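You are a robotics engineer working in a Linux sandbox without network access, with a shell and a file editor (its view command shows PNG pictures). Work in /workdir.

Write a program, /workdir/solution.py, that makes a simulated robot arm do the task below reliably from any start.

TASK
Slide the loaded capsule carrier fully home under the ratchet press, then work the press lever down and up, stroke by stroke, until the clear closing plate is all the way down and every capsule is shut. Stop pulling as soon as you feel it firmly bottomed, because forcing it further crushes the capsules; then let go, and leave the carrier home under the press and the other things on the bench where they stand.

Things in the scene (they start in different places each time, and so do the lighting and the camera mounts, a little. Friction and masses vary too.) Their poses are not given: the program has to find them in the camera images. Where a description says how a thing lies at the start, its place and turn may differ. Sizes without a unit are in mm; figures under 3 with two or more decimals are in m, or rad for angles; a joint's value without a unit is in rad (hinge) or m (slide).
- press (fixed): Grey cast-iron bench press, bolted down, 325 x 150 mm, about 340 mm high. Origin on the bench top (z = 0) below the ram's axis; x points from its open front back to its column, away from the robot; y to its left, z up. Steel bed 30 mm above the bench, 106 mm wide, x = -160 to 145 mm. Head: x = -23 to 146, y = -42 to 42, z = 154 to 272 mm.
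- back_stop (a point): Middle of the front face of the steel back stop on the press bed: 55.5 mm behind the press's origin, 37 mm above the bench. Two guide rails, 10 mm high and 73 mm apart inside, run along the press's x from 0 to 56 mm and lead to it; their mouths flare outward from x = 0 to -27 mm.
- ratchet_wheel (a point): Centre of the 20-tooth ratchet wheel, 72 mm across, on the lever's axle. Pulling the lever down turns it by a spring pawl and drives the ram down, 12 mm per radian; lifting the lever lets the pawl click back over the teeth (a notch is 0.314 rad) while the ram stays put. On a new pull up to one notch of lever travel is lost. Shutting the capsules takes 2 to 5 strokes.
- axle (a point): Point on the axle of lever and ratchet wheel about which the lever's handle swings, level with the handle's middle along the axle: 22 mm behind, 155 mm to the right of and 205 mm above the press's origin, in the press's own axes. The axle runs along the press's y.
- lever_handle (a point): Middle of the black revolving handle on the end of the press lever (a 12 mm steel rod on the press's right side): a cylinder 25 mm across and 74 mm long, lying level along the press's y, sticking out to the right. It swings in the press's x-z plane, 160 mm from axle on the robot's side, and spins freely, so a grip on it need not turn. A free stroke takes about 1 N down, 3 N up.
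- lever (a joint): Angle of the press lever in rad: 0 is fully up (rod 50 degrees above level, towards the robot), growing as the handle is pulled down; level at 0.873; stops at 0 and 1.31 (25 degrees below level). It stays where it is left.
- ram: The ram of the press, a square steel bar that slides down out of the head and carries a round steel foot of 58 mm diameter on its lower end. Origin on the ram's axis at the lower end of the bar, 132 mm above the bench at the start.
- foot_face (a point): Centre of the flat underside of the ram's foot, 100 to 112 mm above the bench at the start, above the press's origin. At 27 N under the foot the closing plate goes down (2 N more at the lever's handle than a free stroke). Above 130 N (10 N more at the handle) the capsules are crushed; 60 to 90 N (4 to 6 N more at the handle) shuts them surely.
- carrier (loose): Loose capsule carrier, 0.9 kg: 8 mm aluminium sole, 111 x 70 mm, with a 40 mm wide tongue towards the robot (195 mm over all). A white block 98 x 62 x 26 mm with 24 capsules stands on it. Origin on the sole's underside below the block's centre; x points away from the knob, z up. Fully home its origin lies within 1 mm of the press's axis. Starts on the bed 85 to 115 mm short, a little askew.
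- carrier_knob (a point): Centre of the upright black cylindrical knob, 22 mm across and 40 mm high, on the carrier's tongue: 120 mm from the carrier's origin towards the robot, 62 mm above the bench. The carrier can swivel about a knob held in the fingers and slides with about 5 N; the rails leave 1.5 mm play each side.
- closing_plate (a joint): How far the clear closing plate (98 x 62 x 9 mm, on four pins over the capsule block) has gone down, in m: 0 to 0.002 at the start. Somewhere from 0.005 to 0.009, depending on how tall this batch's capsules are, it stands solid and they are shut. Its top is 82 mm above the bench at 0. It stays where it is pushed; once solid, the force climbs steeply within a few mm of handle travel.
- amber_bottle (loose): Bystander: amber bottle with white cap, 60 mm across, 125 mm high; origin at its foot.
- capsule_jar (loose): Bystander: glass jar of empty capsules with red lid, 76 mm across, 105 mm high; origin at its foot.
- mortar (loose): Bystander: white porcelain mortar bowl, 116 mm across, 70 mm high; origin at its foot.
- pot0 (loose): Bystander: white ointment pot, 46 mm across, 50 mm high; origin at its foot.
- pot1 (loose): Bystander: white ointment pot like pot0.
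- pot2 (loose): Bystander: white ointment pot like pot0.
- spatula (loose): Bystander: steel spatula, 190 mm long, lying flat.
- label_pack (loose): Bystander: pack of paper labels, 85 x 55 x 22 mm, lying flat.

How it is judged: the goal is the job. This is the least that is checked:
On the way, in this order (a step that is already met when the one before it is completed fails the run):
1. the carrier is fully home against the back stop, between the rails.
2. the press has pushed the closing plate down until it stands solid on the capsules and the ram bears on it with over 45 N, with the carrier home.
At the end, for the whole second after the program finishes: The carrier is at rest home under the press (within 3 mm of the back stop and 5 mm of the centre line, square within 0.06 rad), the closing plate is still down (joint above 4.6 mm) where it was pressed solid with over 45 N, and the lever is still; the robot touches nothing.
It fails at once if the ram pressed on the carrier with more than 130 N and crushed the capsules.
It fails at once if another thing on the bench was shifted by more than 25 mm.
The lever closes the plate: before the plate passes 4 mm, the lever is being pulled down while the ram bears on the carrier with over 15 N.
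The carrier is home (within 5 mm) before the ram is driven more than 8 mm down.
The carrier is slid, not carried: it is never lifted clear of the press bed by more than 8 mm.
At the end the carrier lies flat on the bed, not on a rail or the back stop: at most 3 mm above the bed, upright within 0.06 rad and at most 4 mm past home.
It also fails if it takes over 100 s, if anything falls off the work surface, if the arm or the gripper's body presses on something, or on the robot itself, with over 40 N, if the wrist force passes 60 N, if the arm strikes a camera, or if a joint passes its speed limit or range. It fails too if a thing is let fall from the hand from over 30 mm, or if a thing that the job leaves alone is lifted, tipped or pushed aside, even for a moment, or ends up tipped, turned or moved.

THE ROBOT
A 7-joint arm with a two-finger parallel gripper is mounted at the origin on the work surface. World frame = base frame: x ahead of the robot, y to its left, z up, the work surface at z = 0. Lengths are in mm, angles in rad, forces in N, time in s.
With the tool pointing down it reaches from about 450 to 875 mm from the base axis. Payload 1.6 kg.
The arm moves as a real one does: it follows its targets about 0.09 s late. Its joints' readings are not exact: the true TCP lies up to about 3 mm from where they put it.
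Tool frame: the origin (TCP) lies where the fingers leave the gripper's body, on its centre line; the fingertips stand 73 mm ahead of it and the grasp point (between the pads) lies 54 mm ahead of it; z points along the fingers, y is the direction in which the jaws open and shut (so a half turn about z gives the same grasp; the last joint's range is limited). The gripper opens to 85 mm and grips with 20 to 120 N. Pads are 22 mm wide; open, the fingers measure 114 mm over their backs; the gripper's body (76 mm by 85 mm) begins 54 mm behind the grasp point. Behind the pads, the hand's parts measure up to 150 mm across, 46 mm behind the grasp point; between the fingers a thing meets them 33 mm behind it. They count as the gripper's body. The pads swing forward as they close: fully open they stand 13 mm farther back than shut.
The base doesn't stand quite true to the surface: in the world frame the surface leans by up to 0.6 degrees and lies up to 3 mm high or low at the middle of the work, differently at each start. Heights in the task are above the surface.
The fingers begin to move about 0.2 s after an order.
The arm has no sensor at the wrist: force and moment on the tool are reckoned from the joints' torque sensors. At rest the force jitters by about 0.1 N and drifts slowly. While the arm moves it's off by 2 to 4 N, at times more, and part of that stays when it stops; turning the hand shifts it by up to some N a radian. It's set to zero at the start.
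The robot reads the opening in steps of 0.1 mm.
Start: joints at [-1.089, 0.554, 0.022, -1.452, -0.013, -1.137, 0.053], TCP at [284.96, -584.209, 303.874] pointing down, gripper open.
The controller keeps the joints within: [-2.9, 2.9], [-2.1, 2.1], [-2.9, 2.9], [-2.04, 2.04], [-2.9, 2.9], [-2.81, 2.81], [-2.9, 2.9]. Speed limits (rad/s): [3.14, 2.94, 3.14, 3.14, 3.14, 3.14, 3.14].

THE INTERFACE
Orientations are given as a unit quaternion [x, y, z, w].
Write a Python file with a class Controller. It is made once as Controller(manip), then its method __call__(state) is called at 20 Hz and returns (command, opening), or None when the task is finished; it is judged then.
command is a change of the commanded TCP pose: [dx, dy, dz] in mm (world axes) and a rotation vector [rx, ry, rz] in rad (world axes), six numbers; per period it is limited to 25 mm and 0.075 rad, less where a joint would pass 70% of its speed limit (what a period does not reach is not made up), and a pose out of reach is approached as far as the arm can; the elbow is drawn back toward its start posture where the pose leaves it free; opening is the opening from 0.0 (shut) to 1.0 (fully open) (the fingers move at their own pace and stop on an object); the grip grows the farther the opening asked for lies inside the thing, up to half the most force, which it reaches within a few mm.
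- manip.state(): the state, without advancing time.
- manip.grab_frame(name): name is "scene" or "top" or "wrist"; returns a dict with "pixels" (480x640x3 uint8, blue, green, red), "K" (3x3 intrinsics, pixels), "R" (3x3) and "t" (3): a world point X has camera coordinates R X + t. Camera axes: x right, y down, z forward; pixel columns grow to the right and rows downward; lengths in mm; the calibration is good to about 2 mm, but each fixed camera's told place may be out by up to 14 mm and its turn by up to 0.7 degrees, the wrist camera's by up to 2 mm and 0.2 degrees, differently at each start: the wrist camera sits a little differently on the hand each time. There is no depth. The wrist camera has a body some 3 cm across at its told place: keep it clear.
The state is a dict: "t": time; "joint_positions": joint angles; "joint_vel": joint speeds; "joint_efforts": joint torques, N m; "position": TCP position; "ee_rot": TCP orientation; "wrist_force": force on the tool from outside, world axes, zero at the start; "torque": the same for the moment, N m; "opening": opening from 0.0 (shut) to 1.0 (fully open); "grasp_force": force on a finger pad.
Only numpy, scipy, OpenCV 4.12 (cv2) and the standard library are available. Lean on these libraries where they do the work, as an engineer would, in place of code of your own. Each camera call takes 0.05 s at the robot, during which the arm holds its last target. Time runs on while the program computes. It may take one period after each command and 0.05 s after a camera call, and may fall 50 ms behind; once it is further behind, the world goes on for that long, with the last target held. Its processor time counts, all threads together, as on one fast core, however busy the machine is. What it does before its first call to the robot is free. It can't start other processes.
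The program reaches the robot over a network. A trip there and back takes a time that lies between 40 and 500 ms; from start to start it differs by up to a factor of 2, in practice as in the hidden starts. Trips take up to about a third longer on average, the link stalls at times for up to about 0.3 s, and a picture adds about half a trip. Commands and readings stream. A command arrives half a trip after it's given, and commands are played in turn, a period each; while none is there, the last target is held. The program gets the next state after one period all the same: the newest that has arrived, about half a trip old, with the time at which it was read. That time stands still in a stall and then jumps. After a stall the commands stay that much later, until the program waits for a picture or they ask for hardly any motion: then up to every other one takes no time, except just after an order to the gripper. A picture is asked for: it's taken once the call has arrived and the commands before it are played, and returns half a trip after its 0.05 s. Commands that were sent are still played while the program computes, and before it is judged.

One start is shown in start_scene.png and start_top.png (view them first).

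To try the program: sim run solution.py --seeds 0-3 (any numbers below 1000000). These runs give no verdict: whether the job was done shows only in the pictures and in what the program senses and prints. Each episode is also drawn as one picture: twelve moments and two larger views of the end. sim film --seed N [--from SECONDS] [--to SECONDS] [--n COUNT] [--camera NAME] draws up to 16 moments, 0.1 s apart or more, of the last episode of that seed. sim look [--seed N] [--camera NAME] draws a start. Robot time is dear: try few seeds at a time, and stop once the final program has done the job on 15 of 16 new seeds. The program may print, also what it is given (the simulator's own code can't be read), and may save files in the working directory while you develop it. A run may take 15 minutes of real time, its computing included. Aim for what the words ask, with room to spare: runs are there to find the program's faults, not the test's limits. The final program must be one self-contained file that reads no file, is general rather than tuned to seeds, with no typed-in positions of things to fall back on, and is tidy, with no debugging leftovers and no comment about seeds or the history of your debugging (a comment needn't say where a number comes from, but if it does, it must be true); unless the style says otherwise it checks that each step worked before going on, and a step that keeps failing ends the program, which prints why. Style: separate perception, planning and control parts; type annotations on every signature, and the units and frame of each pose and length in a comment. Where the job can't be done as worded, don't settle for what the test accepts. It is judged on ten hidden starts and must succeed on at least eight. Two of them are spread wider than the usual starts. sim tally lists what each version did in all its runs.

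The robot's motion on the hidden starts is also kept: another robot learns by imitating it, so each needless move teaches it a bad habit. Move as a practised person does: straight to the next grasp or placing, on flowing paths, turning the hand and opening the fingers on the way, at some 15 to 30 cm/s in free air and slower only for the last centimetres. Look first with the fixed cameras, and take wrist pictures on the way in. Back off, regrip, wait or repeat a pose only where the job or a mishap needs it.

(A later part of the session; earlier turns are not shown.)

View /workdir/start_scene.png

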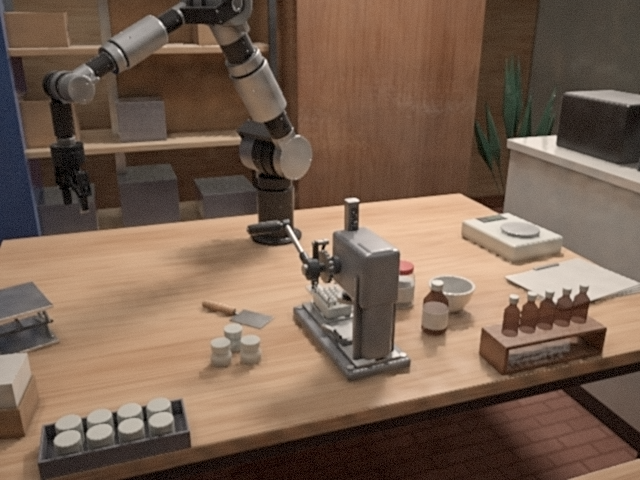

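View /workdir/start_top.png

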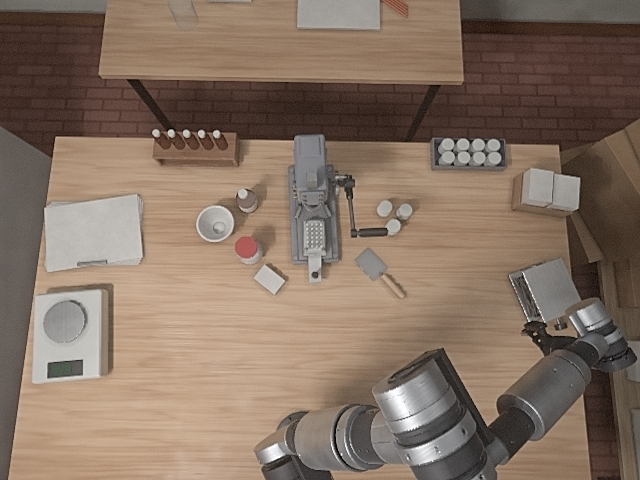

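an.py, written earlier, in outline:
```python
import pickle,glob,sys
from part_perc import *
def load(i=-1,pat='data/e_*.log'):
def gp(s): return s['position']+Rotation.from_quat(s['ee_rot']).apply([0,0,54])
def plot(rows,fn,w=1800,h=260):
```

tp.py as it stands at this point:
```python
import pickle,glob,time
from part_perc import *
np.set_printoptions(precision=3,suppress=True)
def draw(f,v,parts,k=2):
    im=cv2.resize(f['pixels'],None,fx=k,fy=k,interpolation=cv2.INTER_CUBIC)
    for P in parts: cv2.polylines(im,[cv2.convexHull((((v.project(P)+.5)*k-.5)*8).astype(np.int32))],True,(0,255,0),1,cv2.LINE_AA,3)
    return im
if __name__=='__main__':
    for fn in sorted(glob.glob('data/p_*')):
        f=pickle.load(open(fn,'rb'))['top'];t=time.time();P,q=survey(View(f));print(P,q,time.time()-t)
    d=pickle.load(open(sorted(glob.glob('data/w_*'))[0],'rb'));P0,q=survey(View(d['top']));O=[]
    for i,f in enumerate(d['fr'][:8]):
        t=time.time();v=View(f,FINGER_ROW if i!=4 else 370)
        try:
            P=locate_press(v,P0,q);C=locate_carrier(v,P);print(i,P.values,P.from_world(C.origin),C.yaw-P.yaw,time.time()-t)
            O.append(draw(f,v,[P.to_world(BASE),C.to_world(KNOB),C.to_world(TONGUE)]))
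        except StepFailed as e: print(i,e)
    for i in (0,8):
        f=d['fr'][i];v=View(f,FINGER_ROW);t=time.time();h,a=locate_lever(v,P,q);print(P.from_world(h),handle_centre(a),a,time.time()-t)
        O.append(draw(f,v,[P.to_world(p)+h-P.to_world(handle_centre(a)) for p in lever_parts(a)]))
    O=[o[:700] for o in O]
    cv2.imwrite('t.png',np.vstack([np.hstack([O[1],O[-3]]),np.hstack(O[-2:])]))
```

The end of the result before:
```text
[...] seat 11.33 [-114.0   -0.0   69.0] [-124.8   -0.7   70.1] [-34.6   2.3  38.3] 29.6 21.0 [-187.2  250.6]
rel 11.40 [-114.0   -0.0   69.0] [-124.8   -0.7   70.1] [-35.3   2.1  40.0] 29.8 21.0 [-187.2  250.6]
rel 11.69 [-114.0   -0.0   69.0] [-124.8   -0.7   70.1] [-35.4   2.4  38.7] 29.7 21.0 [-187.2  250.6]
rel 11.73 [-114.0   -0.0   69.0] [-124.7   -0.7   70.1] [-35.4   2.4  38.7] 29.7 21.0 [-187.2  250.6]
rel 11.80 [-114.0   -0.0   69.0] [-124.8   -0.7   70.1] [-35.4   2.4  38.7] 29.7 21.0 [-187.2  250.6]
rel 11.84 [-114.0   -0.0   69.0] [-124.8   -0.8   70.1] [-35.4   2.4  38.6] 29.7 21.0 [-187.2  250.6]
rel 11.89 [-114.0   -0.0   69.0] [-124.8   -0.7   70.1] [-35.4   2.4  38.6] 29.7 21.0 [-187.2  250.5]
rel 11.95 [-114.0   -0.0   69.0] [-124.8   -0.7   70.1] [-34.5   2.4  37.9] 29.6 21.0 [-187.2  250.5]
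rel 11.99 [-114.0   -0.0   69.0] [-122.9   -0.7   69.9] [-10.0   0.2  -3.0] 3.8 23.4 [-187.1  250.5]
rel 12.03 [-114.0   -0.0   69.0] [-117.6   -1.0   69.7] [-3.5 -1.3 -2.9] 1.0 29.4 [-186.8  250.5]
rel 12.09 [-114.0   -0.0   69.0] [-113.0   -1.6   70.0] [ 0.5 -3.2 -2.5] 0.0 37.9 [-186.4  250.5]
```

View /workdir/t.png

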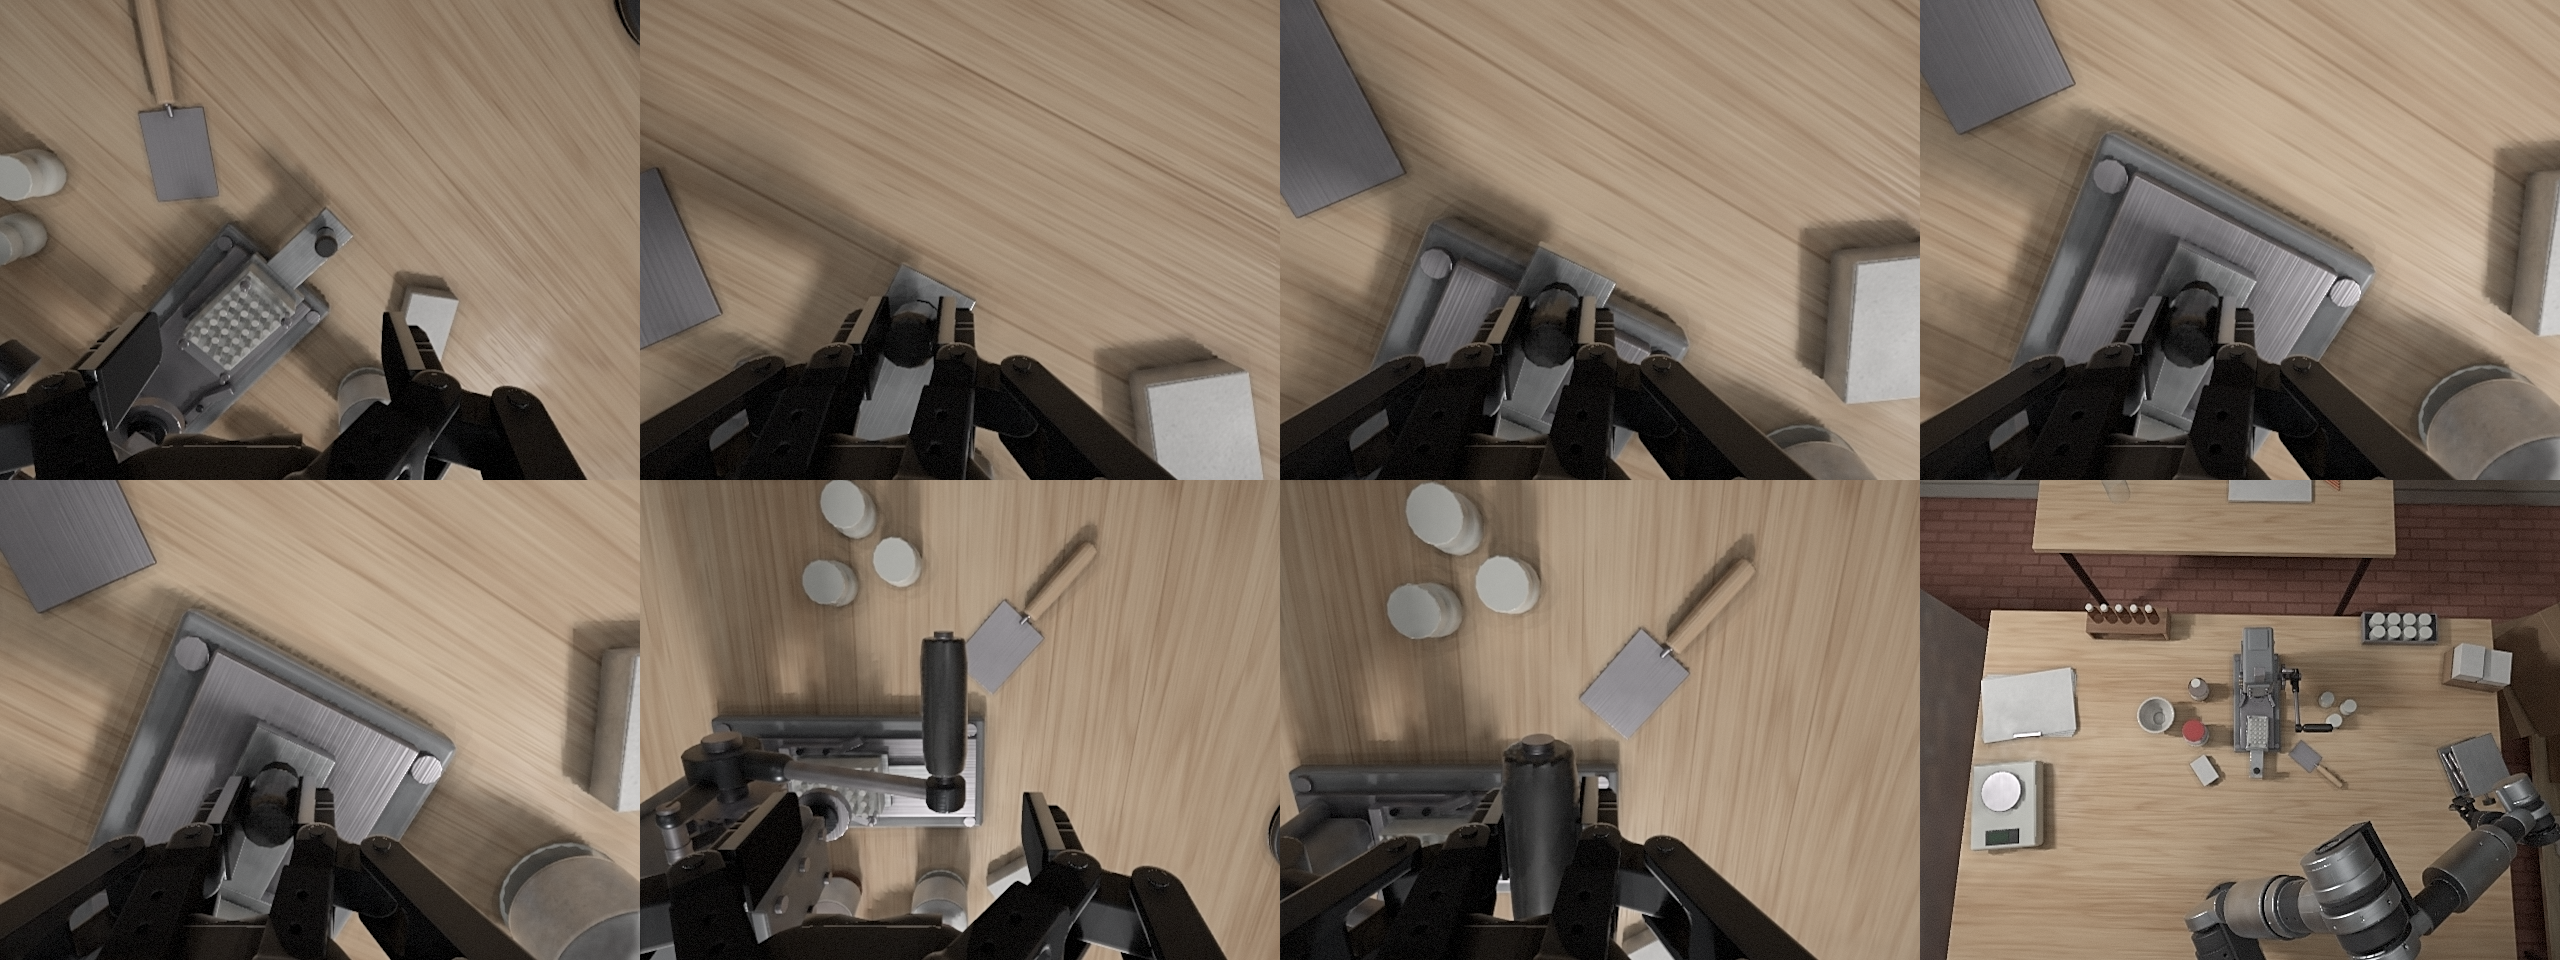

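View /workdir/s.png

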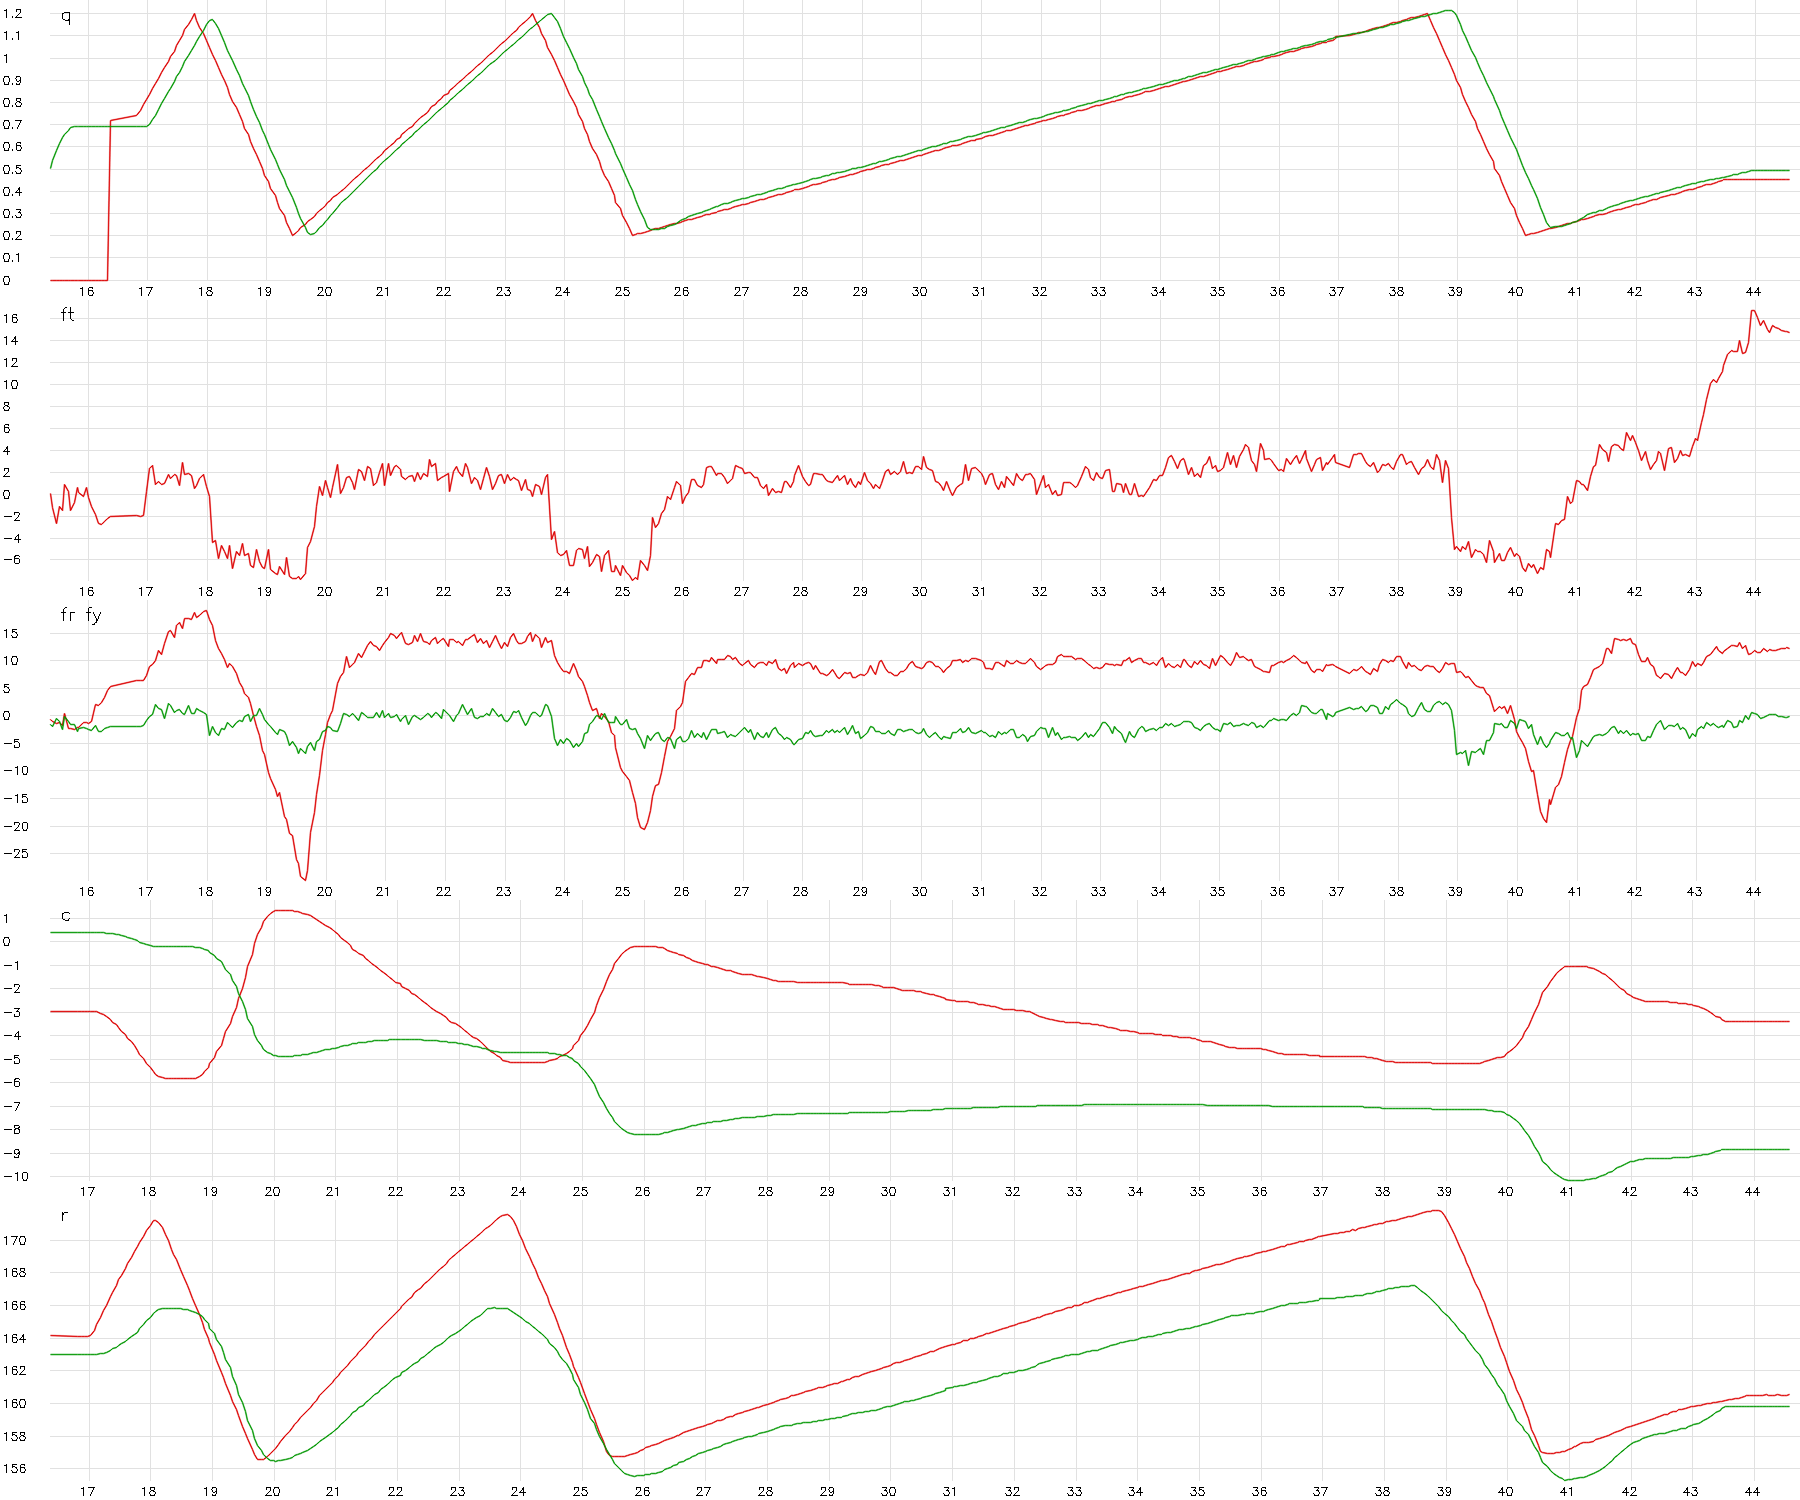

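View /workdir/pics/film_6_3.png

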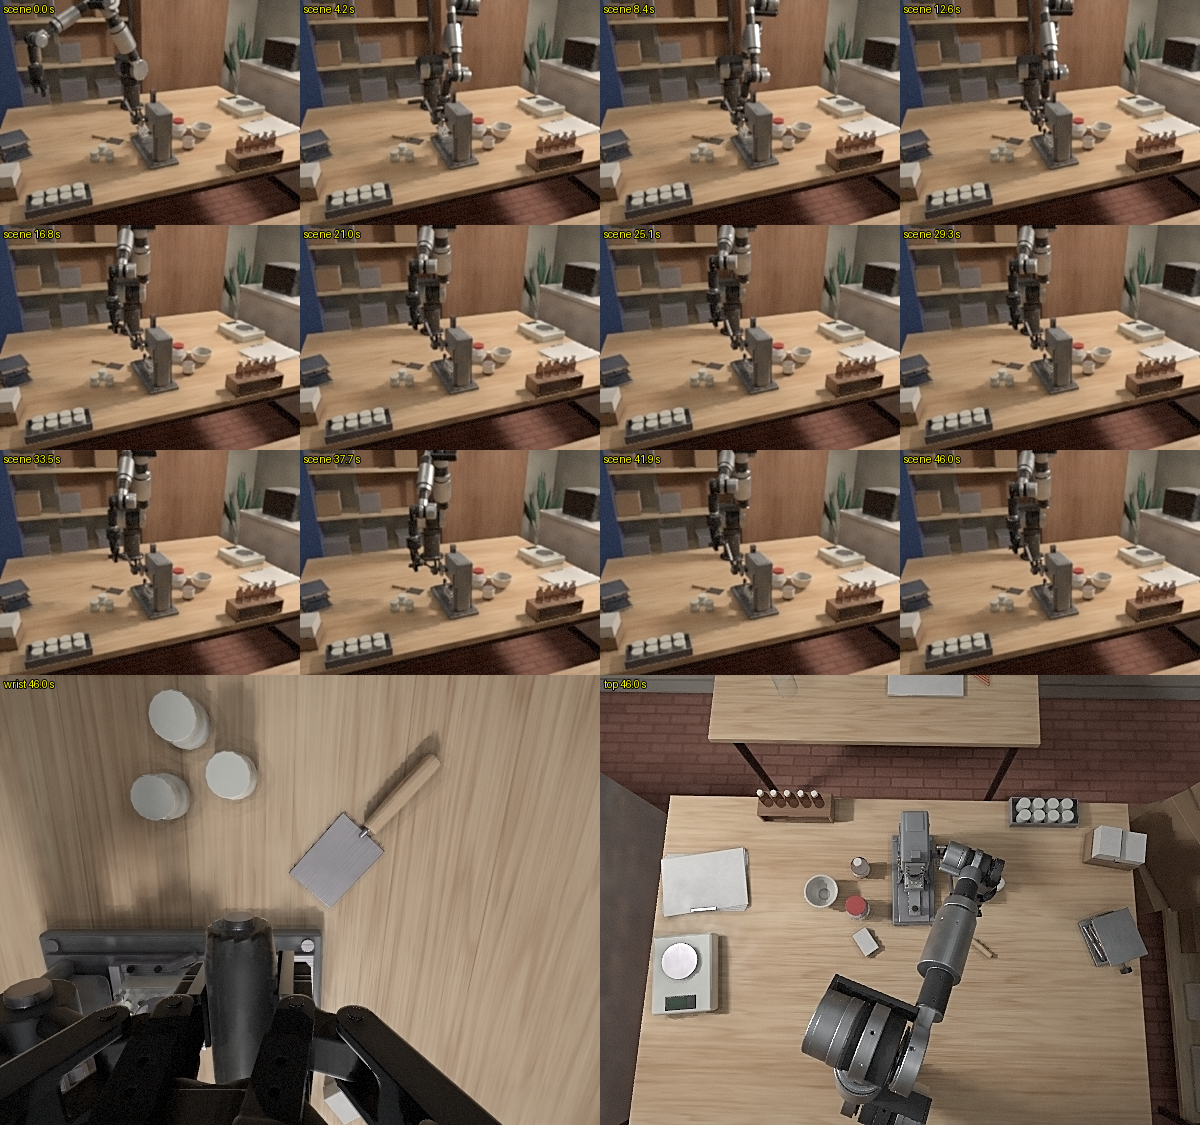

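```bash
cd /workdir; cat > a2.py <<'E'
from an import *
from tp import draw
L,D=load();P=Frame.of(D['x']['press'])
t=np.array([s['t'] for s in L]);E=np.array([s['joint_efforts'] for s in L]);V=np.array([s['joint_vel'] for s in L]);F=np.array([s['wrist_force'] for s in L])@P.axes;T=np.array([s['torque'] for s in L])@P.axes
m=(t>26)&(t<45)
rows=[]
for j in range(6):
    mm=(t>27)&(t<33.5); e=E[:,j]-np.polyval(np.polyfit(t[mm],E[mm,j],1),t); rows.append(('e%d'%(j+1),[(t[m],e[m]),(t[m],V[m,j]*20)]))
rows.append(('Fz',[(t[m],F[m,2])]));rows.append(('T',[(t[m],T[m,0]),(t[m],T[m,1])]))
plot(rows,'s.png',h=230)
O=[]
f=D['fr']['B'];v=View(f,FINGER_ROW);O.append(draw(f,v,[P.to_world(p) for p in lever_parts(.6)]+[P.to_world(BASE)]))
f=D['fr']['g2'];v=View(f,FINGER_ROW);O.append(draw(f,v,[P.to_world(p+KNOB_HOME) for p in (TONGUE,KNOB)]+[P.to_world(BASE),P.to_world(box((-160,145),(-53,53),(30,30)))]))
f=D['fr']['A'];v=View(f,FINGER_ROW);C=locate_carrier(v,P);O.append(draw(f,v,[C.to_world(p) for p in (TONGUE,KNOB)]+[P.to_world(BASE),P.to_world(box((-160,145),(-53,53),(30,30)))]))
f=D['fr']['h0'];v=View(f,FINGER_ROW);O.append(draw(f,v,[P.to_world(p) for p in lever_parts(.6)]+[P.to_world(BASE)]))
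cv2.imwrite('t.png',np.clip(np.vstack([np.hstack([o[:,:1000] for o in O[:2]]),np.hstack([o[:,:1000] for o in O[2:]])])*1.4,0,255))
E
python3 a2.py
```

View /workdir/s.png

View /workdir/t.png

```text
[ WARN:0@1.238] global loadsave.cpp:1063 imwrite_ Unsupported depth image for selected encoder is fallbacked to CV_8U.
```

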